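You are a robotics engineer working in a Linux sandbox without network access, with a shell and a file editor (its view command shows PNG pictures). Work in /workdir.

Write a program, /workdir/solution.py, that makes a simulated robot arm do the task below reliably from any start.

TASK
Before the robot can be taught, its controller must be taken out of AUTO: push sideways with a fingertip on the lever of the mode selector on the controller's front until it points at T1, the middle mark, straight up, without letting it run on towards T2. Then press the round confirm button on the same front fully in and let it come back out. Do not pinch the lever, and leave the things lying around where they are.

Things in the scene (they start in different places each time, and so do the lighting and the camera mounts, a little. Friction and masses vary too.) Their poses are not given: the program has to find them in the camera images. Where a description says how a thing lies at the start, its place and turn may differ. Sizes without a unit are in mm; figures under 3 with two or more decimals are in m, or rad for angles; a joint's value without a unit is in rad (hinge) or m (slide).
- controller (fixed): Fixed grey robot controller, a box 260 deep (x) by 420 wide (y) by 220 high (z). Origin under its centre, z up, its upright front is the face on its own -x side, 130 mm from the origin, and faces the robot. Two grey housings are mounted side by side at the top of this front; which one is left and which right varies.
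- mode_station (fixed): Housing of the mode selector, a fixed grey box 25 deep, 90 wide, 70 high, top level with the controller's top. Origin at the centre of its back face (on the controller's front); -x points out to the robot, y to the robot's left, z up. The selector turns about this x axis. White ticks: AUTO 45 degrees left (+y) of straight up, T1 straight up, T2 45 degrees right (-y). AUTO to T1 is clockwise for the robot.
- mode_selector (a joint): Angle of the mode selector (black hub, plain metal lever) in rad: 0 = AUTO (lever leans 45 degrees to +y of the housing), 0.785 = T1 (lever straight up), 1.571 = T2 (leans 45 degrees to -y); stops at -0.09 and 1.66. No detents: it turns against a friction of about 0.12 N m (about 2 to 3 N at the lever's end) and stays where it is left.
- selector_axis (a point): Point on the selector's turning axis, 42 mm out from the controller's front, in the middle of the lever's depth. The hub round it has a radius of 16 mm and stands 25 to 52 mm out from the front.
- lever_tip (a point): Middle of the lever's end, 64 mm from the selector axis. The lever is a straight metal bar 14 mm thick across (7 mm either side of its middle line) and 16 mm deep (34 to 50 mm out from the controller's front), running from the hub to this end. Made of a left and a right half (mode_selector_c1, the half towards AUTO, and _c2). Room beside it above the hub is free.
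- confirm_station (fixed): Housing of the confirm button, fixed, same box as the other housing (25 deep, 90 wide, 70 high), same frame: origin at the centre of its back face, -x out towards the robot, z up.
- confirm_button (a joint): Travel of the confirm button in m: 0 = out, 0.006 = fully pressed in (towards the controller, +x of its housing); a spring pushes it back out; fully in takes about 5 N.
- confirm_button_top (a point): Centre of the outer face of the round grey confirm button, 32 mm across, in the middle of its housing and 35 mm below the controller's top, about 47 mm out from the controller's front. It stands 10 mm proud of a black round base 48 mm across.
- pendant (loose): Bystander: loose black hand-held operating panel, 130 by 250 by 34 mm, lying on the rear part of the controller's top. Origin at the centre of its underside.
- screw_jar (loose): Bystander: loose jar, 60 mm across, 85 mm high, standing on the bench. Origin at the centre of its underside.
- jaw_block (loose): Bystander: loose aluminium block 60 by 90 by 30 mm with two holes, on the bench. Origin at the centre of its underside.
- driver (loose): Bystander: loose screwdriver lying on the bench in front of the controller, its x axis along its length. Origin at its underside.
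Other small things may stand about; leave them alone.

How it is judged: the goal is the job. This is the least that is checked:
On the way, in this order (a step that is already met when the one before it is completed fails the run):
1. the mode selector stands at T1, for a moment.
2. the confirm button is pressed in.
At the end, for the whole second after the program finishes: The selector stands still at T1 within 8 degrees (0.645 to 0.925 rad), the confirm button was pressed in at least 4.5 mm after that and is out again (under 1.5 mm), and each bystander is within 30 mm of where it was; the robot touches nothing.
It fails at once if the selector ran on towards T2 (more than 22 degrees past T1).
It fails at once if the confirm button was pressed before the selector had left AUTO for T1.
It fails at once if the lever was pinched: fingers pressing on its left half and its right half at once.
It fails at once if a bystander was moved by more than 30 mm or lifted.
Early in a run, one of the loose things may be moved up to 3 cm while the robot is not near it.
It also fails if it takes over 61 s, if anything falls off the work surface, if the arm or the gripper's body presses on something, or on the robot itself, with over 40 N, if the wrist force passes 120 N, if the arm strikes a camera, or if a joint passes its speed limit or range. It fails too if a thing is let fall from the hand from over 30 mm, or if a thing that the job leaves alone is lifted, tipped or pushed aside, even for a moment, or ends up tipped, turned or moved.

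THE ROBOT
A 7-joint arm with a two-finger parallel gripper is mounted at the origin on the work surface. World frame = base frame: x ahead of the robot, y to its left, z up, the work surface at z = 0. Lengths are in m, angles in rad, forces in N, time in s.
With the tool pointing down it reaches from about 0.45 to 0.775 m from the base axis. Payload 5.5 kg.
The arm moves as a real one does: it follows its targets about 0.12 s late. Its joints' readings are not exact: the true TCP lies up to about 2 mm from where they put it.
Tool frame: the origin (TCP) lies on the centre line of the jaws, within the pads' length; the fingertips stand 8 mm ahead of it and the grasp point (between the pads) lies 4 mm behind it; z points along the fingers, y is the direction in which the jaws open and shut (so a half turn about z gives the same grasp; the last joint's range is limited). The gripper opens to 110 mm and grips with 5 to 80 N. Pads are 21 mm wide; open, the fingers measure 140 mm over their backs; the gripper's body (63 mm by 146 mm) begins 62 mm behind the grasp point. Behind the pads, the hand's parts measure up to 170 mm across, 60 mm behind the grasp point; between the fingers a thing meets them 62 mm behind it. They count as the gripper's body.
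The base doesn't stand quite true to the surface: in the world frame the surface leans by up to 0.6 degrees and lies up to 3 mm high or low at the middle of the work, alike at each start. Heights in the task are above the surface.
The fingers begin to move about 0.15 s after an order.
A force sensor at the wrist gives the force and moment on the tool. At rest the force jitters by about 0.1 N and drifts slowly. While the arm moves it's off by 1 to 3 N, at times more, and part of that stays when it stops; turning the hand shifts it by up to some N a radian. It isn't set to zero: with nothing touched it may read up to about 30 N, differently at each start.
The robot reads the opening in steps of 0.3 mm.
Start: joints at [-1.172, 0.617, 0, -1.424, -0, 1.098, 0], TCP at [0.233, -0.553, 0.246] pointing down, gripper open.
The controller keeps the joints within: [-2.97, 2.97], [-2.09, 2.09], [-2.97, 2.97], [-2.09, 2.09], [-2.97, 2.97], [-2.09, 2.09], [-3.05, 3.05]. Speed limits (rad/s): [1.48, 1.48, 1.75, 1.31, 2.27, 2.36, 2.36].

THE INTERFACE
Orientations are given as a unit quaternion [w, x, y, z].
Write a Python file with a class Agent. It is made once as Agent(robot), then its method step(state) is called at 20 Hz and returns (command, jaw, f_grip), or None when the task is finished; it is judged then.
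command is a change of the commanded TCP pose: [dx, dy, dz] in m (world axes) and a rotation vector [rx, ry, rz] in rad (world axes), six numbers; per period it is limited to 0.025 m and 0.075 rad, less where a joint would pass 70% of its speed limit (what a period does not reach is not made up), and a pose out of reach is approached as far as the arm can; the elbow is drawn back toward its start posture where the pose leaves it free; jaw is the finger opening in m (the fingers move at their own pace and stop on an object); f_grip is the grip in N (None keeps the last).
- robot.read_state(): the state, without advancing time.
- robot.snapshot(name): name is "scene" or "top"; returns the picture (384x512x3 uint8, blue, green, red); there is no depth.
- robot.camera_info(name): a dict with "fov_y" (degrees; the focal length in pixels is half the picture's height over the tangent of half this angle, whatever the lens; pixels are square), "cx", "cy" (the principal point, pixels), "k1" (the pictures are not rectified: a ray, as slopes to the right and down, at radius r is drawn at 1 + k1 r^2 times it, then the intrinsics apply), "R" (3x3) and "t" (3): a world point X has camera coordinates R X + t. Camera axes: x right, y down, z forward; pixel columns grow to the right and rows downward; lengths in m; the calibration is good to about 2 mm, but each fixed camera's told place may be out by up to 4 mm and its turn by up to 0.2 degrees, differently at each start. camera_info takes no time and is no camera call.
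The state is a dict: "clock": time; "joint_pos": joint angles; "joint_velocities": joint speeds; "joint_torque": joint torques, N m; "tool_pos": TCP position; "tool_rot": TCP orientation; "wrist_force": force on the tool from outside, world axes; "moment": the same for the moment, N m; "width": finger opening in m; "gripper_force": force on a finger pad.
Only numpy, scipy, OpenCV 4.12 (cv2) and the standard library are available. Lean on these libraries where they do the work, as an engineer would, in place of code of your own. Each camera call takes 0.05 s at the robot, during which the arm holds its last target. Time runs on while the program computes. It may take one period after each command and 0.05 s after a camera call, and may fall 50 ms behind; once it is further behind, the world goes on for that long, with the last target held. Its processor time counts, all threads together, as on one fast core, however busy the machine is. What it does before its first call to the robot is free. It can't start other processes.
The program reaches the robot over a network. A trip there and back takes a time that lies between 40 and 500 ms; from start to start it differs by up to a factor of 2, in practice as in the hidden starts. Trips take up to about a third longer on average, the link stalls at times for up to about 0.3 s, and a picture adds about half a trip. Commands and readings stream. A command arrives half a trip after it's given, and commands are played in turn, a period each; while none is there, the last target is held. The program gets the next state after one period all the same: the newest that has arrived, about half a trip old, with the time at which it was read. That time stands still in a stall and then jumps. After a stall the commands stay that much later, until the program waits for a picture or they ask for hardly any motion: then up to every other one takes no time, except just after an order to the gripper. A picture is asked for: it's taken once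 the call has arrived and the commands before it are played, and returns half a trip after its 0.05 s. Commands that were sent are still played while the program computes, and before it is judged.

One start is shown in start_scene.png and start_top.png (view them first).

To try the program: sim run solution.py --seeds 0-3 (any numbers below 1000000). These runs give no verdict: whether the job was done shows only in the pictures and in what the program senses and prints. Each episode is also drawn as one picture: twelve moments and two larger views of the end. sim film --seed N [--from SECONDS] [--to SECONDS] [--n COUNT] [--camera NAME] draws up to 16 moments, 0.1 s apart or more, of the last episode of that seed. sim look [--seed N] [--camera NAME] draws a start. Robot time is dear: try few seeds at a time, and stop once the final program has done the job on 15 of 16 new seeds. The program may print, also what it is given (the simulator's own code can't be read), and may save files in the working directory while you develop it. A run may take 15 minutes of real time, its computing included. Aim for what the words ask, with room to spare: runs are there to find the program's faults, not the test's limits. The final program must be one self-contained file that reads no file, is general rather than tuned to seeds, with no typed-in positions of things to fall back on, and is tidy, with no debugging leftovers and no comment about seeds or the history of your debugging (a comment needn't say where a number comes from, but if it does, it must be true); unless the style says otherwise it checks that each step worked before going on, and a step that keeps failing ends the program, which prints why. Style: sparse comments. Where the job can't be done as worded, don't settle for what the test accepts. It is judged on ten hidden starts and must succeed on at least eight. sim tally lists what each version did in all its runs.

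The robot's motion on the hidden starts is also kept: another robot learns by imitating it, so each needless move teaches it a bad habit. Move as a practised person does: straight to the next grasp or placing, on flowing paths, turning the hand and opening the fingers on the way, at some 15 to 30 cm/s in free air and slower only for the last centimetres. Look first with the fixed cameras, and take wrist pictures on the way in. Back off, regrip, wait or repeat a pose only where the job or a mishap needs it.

View /workdir/start_scene.png

View /workdir/start_top.png

```bash
cd /workdir; ls -la; sim --help; sim run --help; sim look --help; sim film --help; nproc; python3 -c "import cv2,scipy,sys;print(cv2.__version__,scipy.__version__,sys.version)"
```

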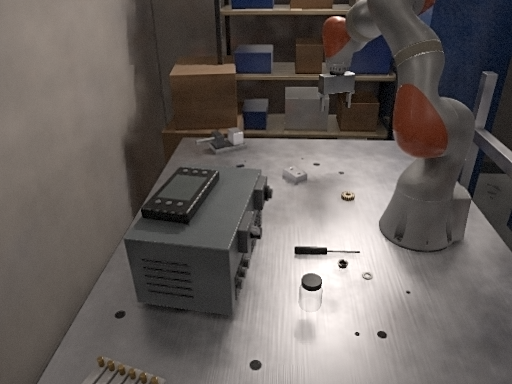

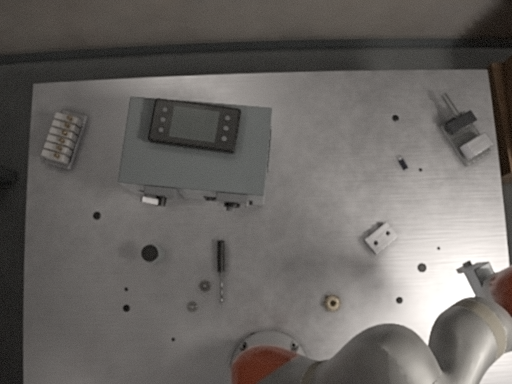

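```text
total 512
drwxr-xr-x  3 agent agent   4096 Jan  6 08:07 .
drwxr-xr-x 23 root  root    4096 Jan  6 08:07 ..
drwxr-xr-x  2 agent agent   4096 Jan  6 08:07 pics
-rw-r--r--  1 agent agent 258366 Jan  1  1970 start_scene.png
-rw-r--r--  1 agent agent 248854 Jan  1  1970 start_top.png
usage: sim [-h] {run,look,film,tally} ...

positional arguments:
  {run,look,film,tally}

options:
  -h, --help            show this help message and exit
usage: sim run [-h] [--seeds SEEDS] [--film] program

positional arguments:
  program

options:
  -h, --help     show this help message and exit
  --seeds SEEDS
  --film
usage: sim look [-h] [--seed SEED] [--camera CAMERA]

options:
  -h, --help       show this help message and exit
  --seed SEED
  --camera CAMERA
usage: sim film [-h] [--seed SEED] [--from START] [--to STOP] [--n N]
                [--camera CAMERA]

options:
  -h, --help       show this help message and exit
  --seed SEED
  --from START
  --to STOP
  --n N
  --camera CAMERA
4
4.12.0 1.16.1 3.13.15 (main, Aug  5 2026, 12:25:43) [GCC 15.3.0]
```

```bash
cd /workdir; mkdir -p data; cat > probe.py <<'E'
import numpy as np, pickle, time
class Agent:
    def __init__(s, robot):
        s.r=robot
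    def step(s, st):
        d={'st':st}
        for n in ('top','scene'):
            d[n]=s.r.snapshot(n); d[n+'_info']=s.r.camera_info(n)
        d['st2']=s.r.read_state()
        name='data/p_%d.pkl'%(time.time_ns())
        pickle.dump(d,open(name,'wb'))
        print(name, st, d['top_info'], d['scene_info'], d['st2']['clock'])
        return None
E
sim run probe.py --seeds 0-7; ls data pics; sim look --seed 1; sim look --seed 1 --camera x
```

```text
seed 0: ran (1.6 s)
  peaks (forces smoothed over 0.04 s; joint_speed as a share of its limit): {'wrist_N': 0.06, 'joint_speed': 0.0}
  printed:
    data/p_1799222848078399688.pkl {'clock': 0.0, 'joint_pos': array([-1.17200116e+00,  6.17299504e-01,  2.18654486e-06, -1.42439914e+00,
            1.11095598e-07,  1.09829675e+00,  2.28465373e-06]), 'joint_velocities': array([-0.00181718, -0.0009829 , -0.00101898, -0.00035896,  0.00017811,
            0.00205887,  0.00027949]), 'joint_torque': array([-1.91737674e-01, -6.03795151e+01, -6.13071698e-01,  2.46554412e+01,
           -6.52063174e-01,  1.80335359e-02,  1.42397391e-02]), 'tool_pos': array([ 0.23299179, -0.55293061,  0.24551084]), 'tool_rot': array([ 6.65762585e-04,  5.53033355e-01,  8.33158730e-01, -4.41098139e-04]), 'wrist_force': array([  5.92646398,  11.41773336, -19.12642953]), 'moment': array([ 0.41297734, -0.38755135, -0.10459471]), 'gripper_force': 0.0, 'width': 0.1104} {'fov_y': 42.50907299107894, 'cx': 253.76976652833034, 'cy': 193.3111529115982, 'k1': -0.1321285819652102, 'R': array([[-0.00589162, -0.99997545,  0.00379444],
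           [-0.98395457,  0.00512049, -0.17834568],
           [ 0.17832188, -0.0047843 , -0.98396058]]), 't': array([0.0057797 , 0.56706199, 1.49737731])} {'fov_y': 51.04267936082152, 'cx': 257.8620931699154, 'cy': 191.90223746821007, 'k1': -0.05303687367995277, 'R': array([[-0.99516734, -0.09817186,  0.00206147],
           [-0.04988741,  0.48740271, -0.87175102],
           [ 0.08457665, -0.86764099, -0.4899448 ]]), 't': array([0.53302634, 0.13752903, 1.34472145])} 0.2667
seed 1: ran (1.58 s)
  peaks (forces smoothed over 0.04 s; joint_speed as a share of its limit): {'wrist_N': 0.06, 'joint_speed': 0.0}
  printed:
    data/p_1799222848063730657.pkl {'clock': 0.0, 'joint_pos': array([-1.17199975e+00,  6.17300795e-01,  2.22146645e-07, -1.42440054e+00,
            5.09003808e-07,  1.09830048e+00, -4.99519196e-07]), 'joint_velocities': array([-0.0015988 , -0.00042829,  0.00183022,  0.00093298,  0.00036557,
            0.0009253 ,  0.00070734]), 'joint_torque': array([-1.89654495e-01, -6.03640143e+01, -6.05619885e-01,  2.46738932e+01,
           -6.38255233e-01,  2.39869399e-02,  1.39970378e-02]), 'tool_pos': array([ 0.23299094, -0.55292899,  0.24550956]), 'tool_rot': array([ 6.62871590e-04,  5.53032352e-01,  8.33159399e-01, -4.39650249e-04]), 'wrist_force': array([  1.7077682 , -10.86555815,  -4.93148777]), 'moment': array([-0.13504746, -0.02399724, -0.0043246 ]), 'gripper_force': 0.0, 'width': 0.1104} {'fov_y': 42.50907299107894, 'cx': 253.76976652833034, 'cy': 193.3111529115982, 'k1': -0.1321285819652102, 'R': array([[-2.02706851e-02, -9.99794504e-01, -2.19377790e-04],
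           [-9.82798328e-01,  1.99663760e-02, -1.83599540e-01],
           [ 1.83566191e-01, -3.50608433e-03, -9.83001099e-01]]), 't': array([0.02552219, 0.56317141, 1.52011252])} {'fov_y': 51.04267936082152, 'cx': 257.8620931699154, 'cy': 191.90223746821007, 'k1': -0.05303687367995277, 'R': array([[-0.99492302, -0.10062686,  0.00155465],
           [-0.04947626,  0.47561531, -0.87826088],
           [ 0.08763722, -0.87387889, -0.47817927]]), 't': array([0.53622432, 0.13711617, 1.30331351])} 0.2583
seed 2: ran (1.6 s)
  peaks (forces smoothed over 0.04 s; joint_speed as a share of its limit): {'wrist_N': 0.06, 'joint_speed': 0.0}
  printed:
    data/p_1799222848046700995.pkl {'clock': 0.0, 'joint_pos': array([-1.17199786e+00,  6.17300843e-01,  1.12809211e-06, -1.42439927e+00,
           -1.02350387e-06,  1.09830161e+00,  4.39219021e-07]), 'joint_velocities': array([ 0.00060715,  0.00016756,  0.00111278, -0.00144769,  0.00018122,
            0.00016331,  0.00024571]), 'joint_torque': array([-1.92017315e-01, -6.03782423e+01, -6.28787098e-01,  2.46552722e+01,
           -6.47816557e-01,  1.90855551e-02, -2.52685716e-03]), 'tool_pos': array([ 0.23299221, -0.55292875,  0.24550999]), 'tool_rot': array([ 6.62678411e-04,  5.53031356e-01,  8.33160061e-01, -4.40024876e-04]), 'wrist_force': array([ -0.44286438,  -4.15632216, -16.40864856]), 'moment': array([-0.04371305,  0.23867253, -0.06010873]), 'gripper_force': 0.0, 'width': 0.1104} {'fov_y': 42.50907299107894, 'cx': 253.76976652833034, 'cy': 193.3111529115982, 'k1': -0.1321285819652102, 'R': array([[ 0.01220275, -0.99959702,  0.02562987],
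           [-0.98353508, -0.01662066, -0.1799514 ],
           [ 0.18030487, -0.02301197, -0.98334155]]), 't': array([-0.00750743,  0.56872427,  1.52518624])} {'fov_y': 51.04267936082152, 'cx': 257.8620931699154, 'cy': 191.90223746821007, 'k1': -0.05303687367995277, 'R': array([[-0.9966695 , -0.07613287, -0.0292181 ],
           [-0.01076026,  0.47794556, -0.87832355],
           [ 0.08083395, -0.8750839 , -0.47717298]]), 't': array([0.55200603, 0.12284507, 1.34228931])} 0.2667
seed 3: ran (1.6 s)
  peaks (forces smoothed over 0.04 s; joint_speed as a share of its limit): {'wrist_N': 0.06, 'joint_speed': 0.0}
  printed:
    data/p_1799222848011263060.pkl {'clock': 0.0, 'joint_pos': array([-1.17199922e+00,  6.17300590e-01, -2.78795111e-07, -1.42439943e+00,
            2.40481099e-06,  1.09829973e+00,  8.83386236e-07]), 'joint_velocities': array([-1.72379667e-04,  4.62297093e-04, -7.68925553e-05, -1.09997651e-03,
           -5.42300315e-04, -1.11692543e-03,  5.09594925e-05]), 'joint_torque': array([-1.76279934e-01, -6.03716229e+01, -6.20694286e-01,  2.46411160e+01,
           -6.48219550e-01,  2.80826246e-02,  1.72321269e-02]), 'tool_pos': array([ 0.2329917 , -0.55292948,  0.24551008]), 'tool_rot': array([ 6.64116079e-04,  5.53033236e-01,  8.33158812e-01, -4.39636129e-04]), 'wrist_force': array([ 5.38336572, -0.02372953,  0.4986687 ]), 'moment': array([ 0.00225587, -0.07000746, -0.04663058]), 'gripper_force': 0.0, 'width': 0.1104} {'fov_y': 42.50907299107894, 'cx': 253.76976652833034, 'cy': 193.3111529115982, 'k1': -0.1321285819652102, 'R': array([[ 0.02310264, -0.99973081, -0.00213758],
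           [-0.9872437 , -0.02247706, -0.15762188],
           [ 0.1575314 ,  0.0057518 , -0.98749723]]), 't': array([0.01743551, 0.54786617, 1.53432069])} {'fov_y': 51.04267936082152, 'cx': 257.8620931699154, 'cy': 191.90223746821007, 'k1': -0.05303687367995277, 'R': array([[-0.99591257, -0.08974207, -0.01022356],
           [-0.03442753,  0.4818092 , -0.87559959],
           [ 0.08350393, -0.87166866, -0.48292944]]), 't': array([0.55054466, 0.13690099, 1.32757744])} 0.2667
seed 4: ran (1.72 s)
  peaks (forces smoothed over 0.04 s; joint_speed as a share of its limit): {'wrist_N': 0.06, 'joint_speed': 0.0}
  printed:
    data/p_1799222850320735102.pkl {'clock': 0.0, 'joint_pos': array([-1.17199942e+00,  6.17300854e-01,  7.30331475e-07, -1.42439830e+00,
            8.02834209e-07,  1.09829964e+00, -2.17332485e-06]), 'joint_velocities': array([-7.55569039e-04, -1.02757917e-03, -4.67783206e-04, -6.74923692e-06,
            3.04611385e-05, -5.07416380e-04,  4.70874468e-05]), 'joint_torque': array([-1.86454574e-01, -6.03907872e+01, -6.26358792e-01,  2.46581148e+01,
           -6.55271069e-01,  3.94920797e-02, -6.28193079e-03]), 'tool_pos': array([ 0.23299194, -0.55292993,  0.24551033]), 'tool_rot': array([ 6.64282771e-04,  5.53031399e-01,  8.33160030e-01, -4.40253794e-04]), 'wrist_force': array([-13.39562185,  -1.11848735,  -4.05306403]), 'moment': array([-0.0044102 ,  0.44371867, -0.08354364]), 'gripper_force': 0.0, 'width': 0.1104} {'fov_y': 42.50907299107894, 'cx': 253.76976652833034, 'cy': 193.3111529115982, 'k1': -0.1321285819652102, 'R': array([[ 0.01446276, -0.99985335, -0.00917056],
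           [-0.98225975, -0.01249213, -0.18710889],
           [ 0.18696689,  0.01171398, -0.98229637]]), 't': array([0.01823169, 0.57157942, 1.51944712])} {'fov_y': 51.04267936082152, 'cx': 257.8620931699154, 'cy': 191.90223746821007, 'k1': -0.05303687367995277, 'R': array([[-0.99741045, -0.07116124, -0.01041494],
           [-0.02473622,  0.47541614, -0.87941322],
           [ 0.06753156, -0.87687831, -0.47594529]]), 't': array([0.52886051, 0.12907717, 1.35706207])} 0.375
seed 5: ran (1.6 s)
  peaks (forces smoothed over 0.04 s; joint_speed as a share of its limit): {'wrist_N': 0.06, 'joint_speed': 0.0}
  printed:
    data/p_1799222850249822141.pkl {'clock': 0.0, 'joint_pos': array([-1.17199912e+00,  6.17299360e-01,  3.64068706e-07, -1.42440158e+00,
            1.07041752e-06,  1.09829787e+00, -2.59995411e-06]), 'joint_velocities': array([-0.00105628, -0.0016882 ,  0.00067195, -0.00038224,  0.00011597,
           -0.00209178, -0.00081876]), 'joint_torque': array([-1.79989217e-01, -6.03945521e+01, -6.12152038e-01,  2.46339811e+01,
           -6.58068230e-01,  1.52359496e-02,  2.05653926e-02]), 'tool_pos': array([ 0.23299165, -0.55292914,  0.24551005]), 'tool_rot': array([ 6.64284120e-04,  5.53031270e-01,  8.33160116e-01, -4.40239075e-04]), 'wrist_force': array([  2.62401052, -13.43363431,  -2.62261527]), 'moment': array([-0.73340154, -0.21534466,  0.37859807]), 'gripper_force': 0.0, 'width': 0.1104} {'fov_y': 42.50907299107894, 'cx': 253.76976652833034, 'cy': 193.3111529115982, 'k1': -0.1321285819652102, 'R': array([[-0.01471092, -0.99978001,  0.01495086],
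           [-0.98465124,  0.01188437, -0.17412837],
           [ 0.17391238, -0.01728297, -0.98460946]]), 't': array([0.01193068, 0.55744404, 1.5141487 ])} {'fov_y': 51.04267936082152, 'cx': 257.8620931699154, 'cy': 191.90223746821007, 'k1': -0.05303687367995277, 'R': array([[-0.99180758, -0.12634693,  0.01881978],
           [-0.07603137,  0.46549288, -0.8817798 ],
           [ 0.1026497 , -0.87598678, -0.4712857 ]]), 't': array([0.55494517, 0.1783452 , 1.31362135])} 0.2667
seed 6: ran (1.68 s)
  peaks (forces smoothed over 0.04 s; joint_speed as a share of its limit): {'wrist_N': 0.06, 'joint_speed': 0.0}
  printed:
    data/p_1799222850316097678.pkl {'clock': 0.0, 'joint_pos': array([-1.17200129e+00,  6.17299129e-01,  3.13191408e-07, -1.42440004e+00,
           -1.49162041e-06,  1.09830136e+00, -1.62809675e-07]), 'joint_velocities': array([-0.00022534, -0.00114449, -0.00025874,  0.00010371, -0.00023835,
           -0.00059866,  0.00018851]), 'joint_torque': array([-1.73309119e-01, -6.03648175e+01, -6.12410175e-01,  2.46582219e+01,
           -6.64917651e-01,  2.70310729e-02,  3.17466195e-03]), 'tool_pos': array([ 0.23298976, -0.55292969,  0.24551074]), 'tool_rot': array([ 6.62928454e-04,  5.53032722e-01,  8.33159153e-01, -4.40726419e-04]), 'wrist_force': array([-5.97121741, 15.1855596 ,  1.69266673]), 'moment': array([0.43638542, 0.11908642, 0.47158066]), 'gripper_force': 0.0, 'width': 0.1104} {'fov_y': 42.50907299107894, 'cx': 253.76976652833034, 'cy': 193.3111529115982, 'k1': -0.1321285819652102, 'R': array([[ 0.00959843, -0.9999478 ,  0.00350243],
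           [-0.98624749, -0.01004475, -0.16496968],
           [ 0.16499625, -0.00187081, -0.98629242]]), 't': array([-0.00354986,  0.57133729,  1.51534036])} {'fov_y': 51.04267936082152, 'cx': 257.8620931699154, 'cy': 191.90223746821007, 'k1': -0.05303687367995277, 'R': array([[-0.99476424, -0.10214037, -0.00338399],
           [-0.04685206,  0.48522848, -0.87313127],
           [ 0.09082395, -0.86840121, -0.48747343]]), 't': array([0.54218996, 0.13854376, 1.32962294])} 0.3333
seed 7: ran (1.59 s)
  peaks (forces smoothed over 0.04 s; joint_speed as a share of its limit): {'wrist_N': 0.06, 'joint_speed': 0.0}
  printed:
    data/p_1799222850426569207.pkl {'clock': 0.0, 'joint_pos': array([-1.17200077e+00,  6.17300902e-01,  1.30644521e-08, -1.42440212e+00,
            8.14189288e-07,  1.09829833e+00, -2.36850408e-07]), 'joint_velocities': array([-2.56185053e-04, -2.33319101e-04,  1.44335143e-03, -1.21482858e-03,
            8.01464591e-06,  3.75980369e-04, -5.12153311e-04]), 'joint_torque': array([-1.59931513e-01, -6.03889907e+01, -6.38190444e-01,  2.46725663e+01,
           -6.56410778e-01,  1.36856603e-03,  1.53790172e-02]), 'tool_pos': array([ 0.23299029, -0.55292912,  0.24550894]), 'tool_rot': array([ 6.63107345e-04,  5.53033015e-01,  8.33158959e-01, -4.39716662e-04]), 'wrist_force': array([  3.18977195, -10.66665358,   1.18435346]), 'moment': array([-0.24094377, -0.05677474,  0.11599699]), 'gripper_force': 0.0, 'width': 0.1104} {'fov_y': 42.50907299107894, 'cx': 253.76976652833034, 'cy': 193.3111529115982, 'k1': -0.1321285819652102, 'R': array([[ 0.02765411, -0.99960141, -0.00568162],
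           [-0.98180196, -0.02609251, -0.18810662],
           [ 0.18788339,  0.01078015, -0.98213218]]), 't': array([0.0131327 , 0.56714055, 1.49998079])} {'fov_y': 51.04267936082152, 'cx': 257.8620931699154, 'cy': 191.90223746821007, 'k1': -0.05303687367995277, 'R': array([[-0.99493981, -0.09676081, -0.02705762],
           [-0.0212503 ,  0.46586934, -0.88459832],
           [ 0.09819977, -0.8795471 , -0.46556815]]), 't': array([0.54434931, 0.13568061, 1.3022236 ])} 0.2583
8 run
data:
p_1799222848011263060.pkl
p_1799222848046700995.pkl
p_1799222848063730657.pkl
p_1799222848078399688.pkl
p_1799222850249822141.pkl
p_1799222850316097678.pkl
p_1799222850320735102.pkl
p_1799222850426569207.pkl

pics:
picture: /workdir/pics/look_1.png
refused: cameras: scene, top
```

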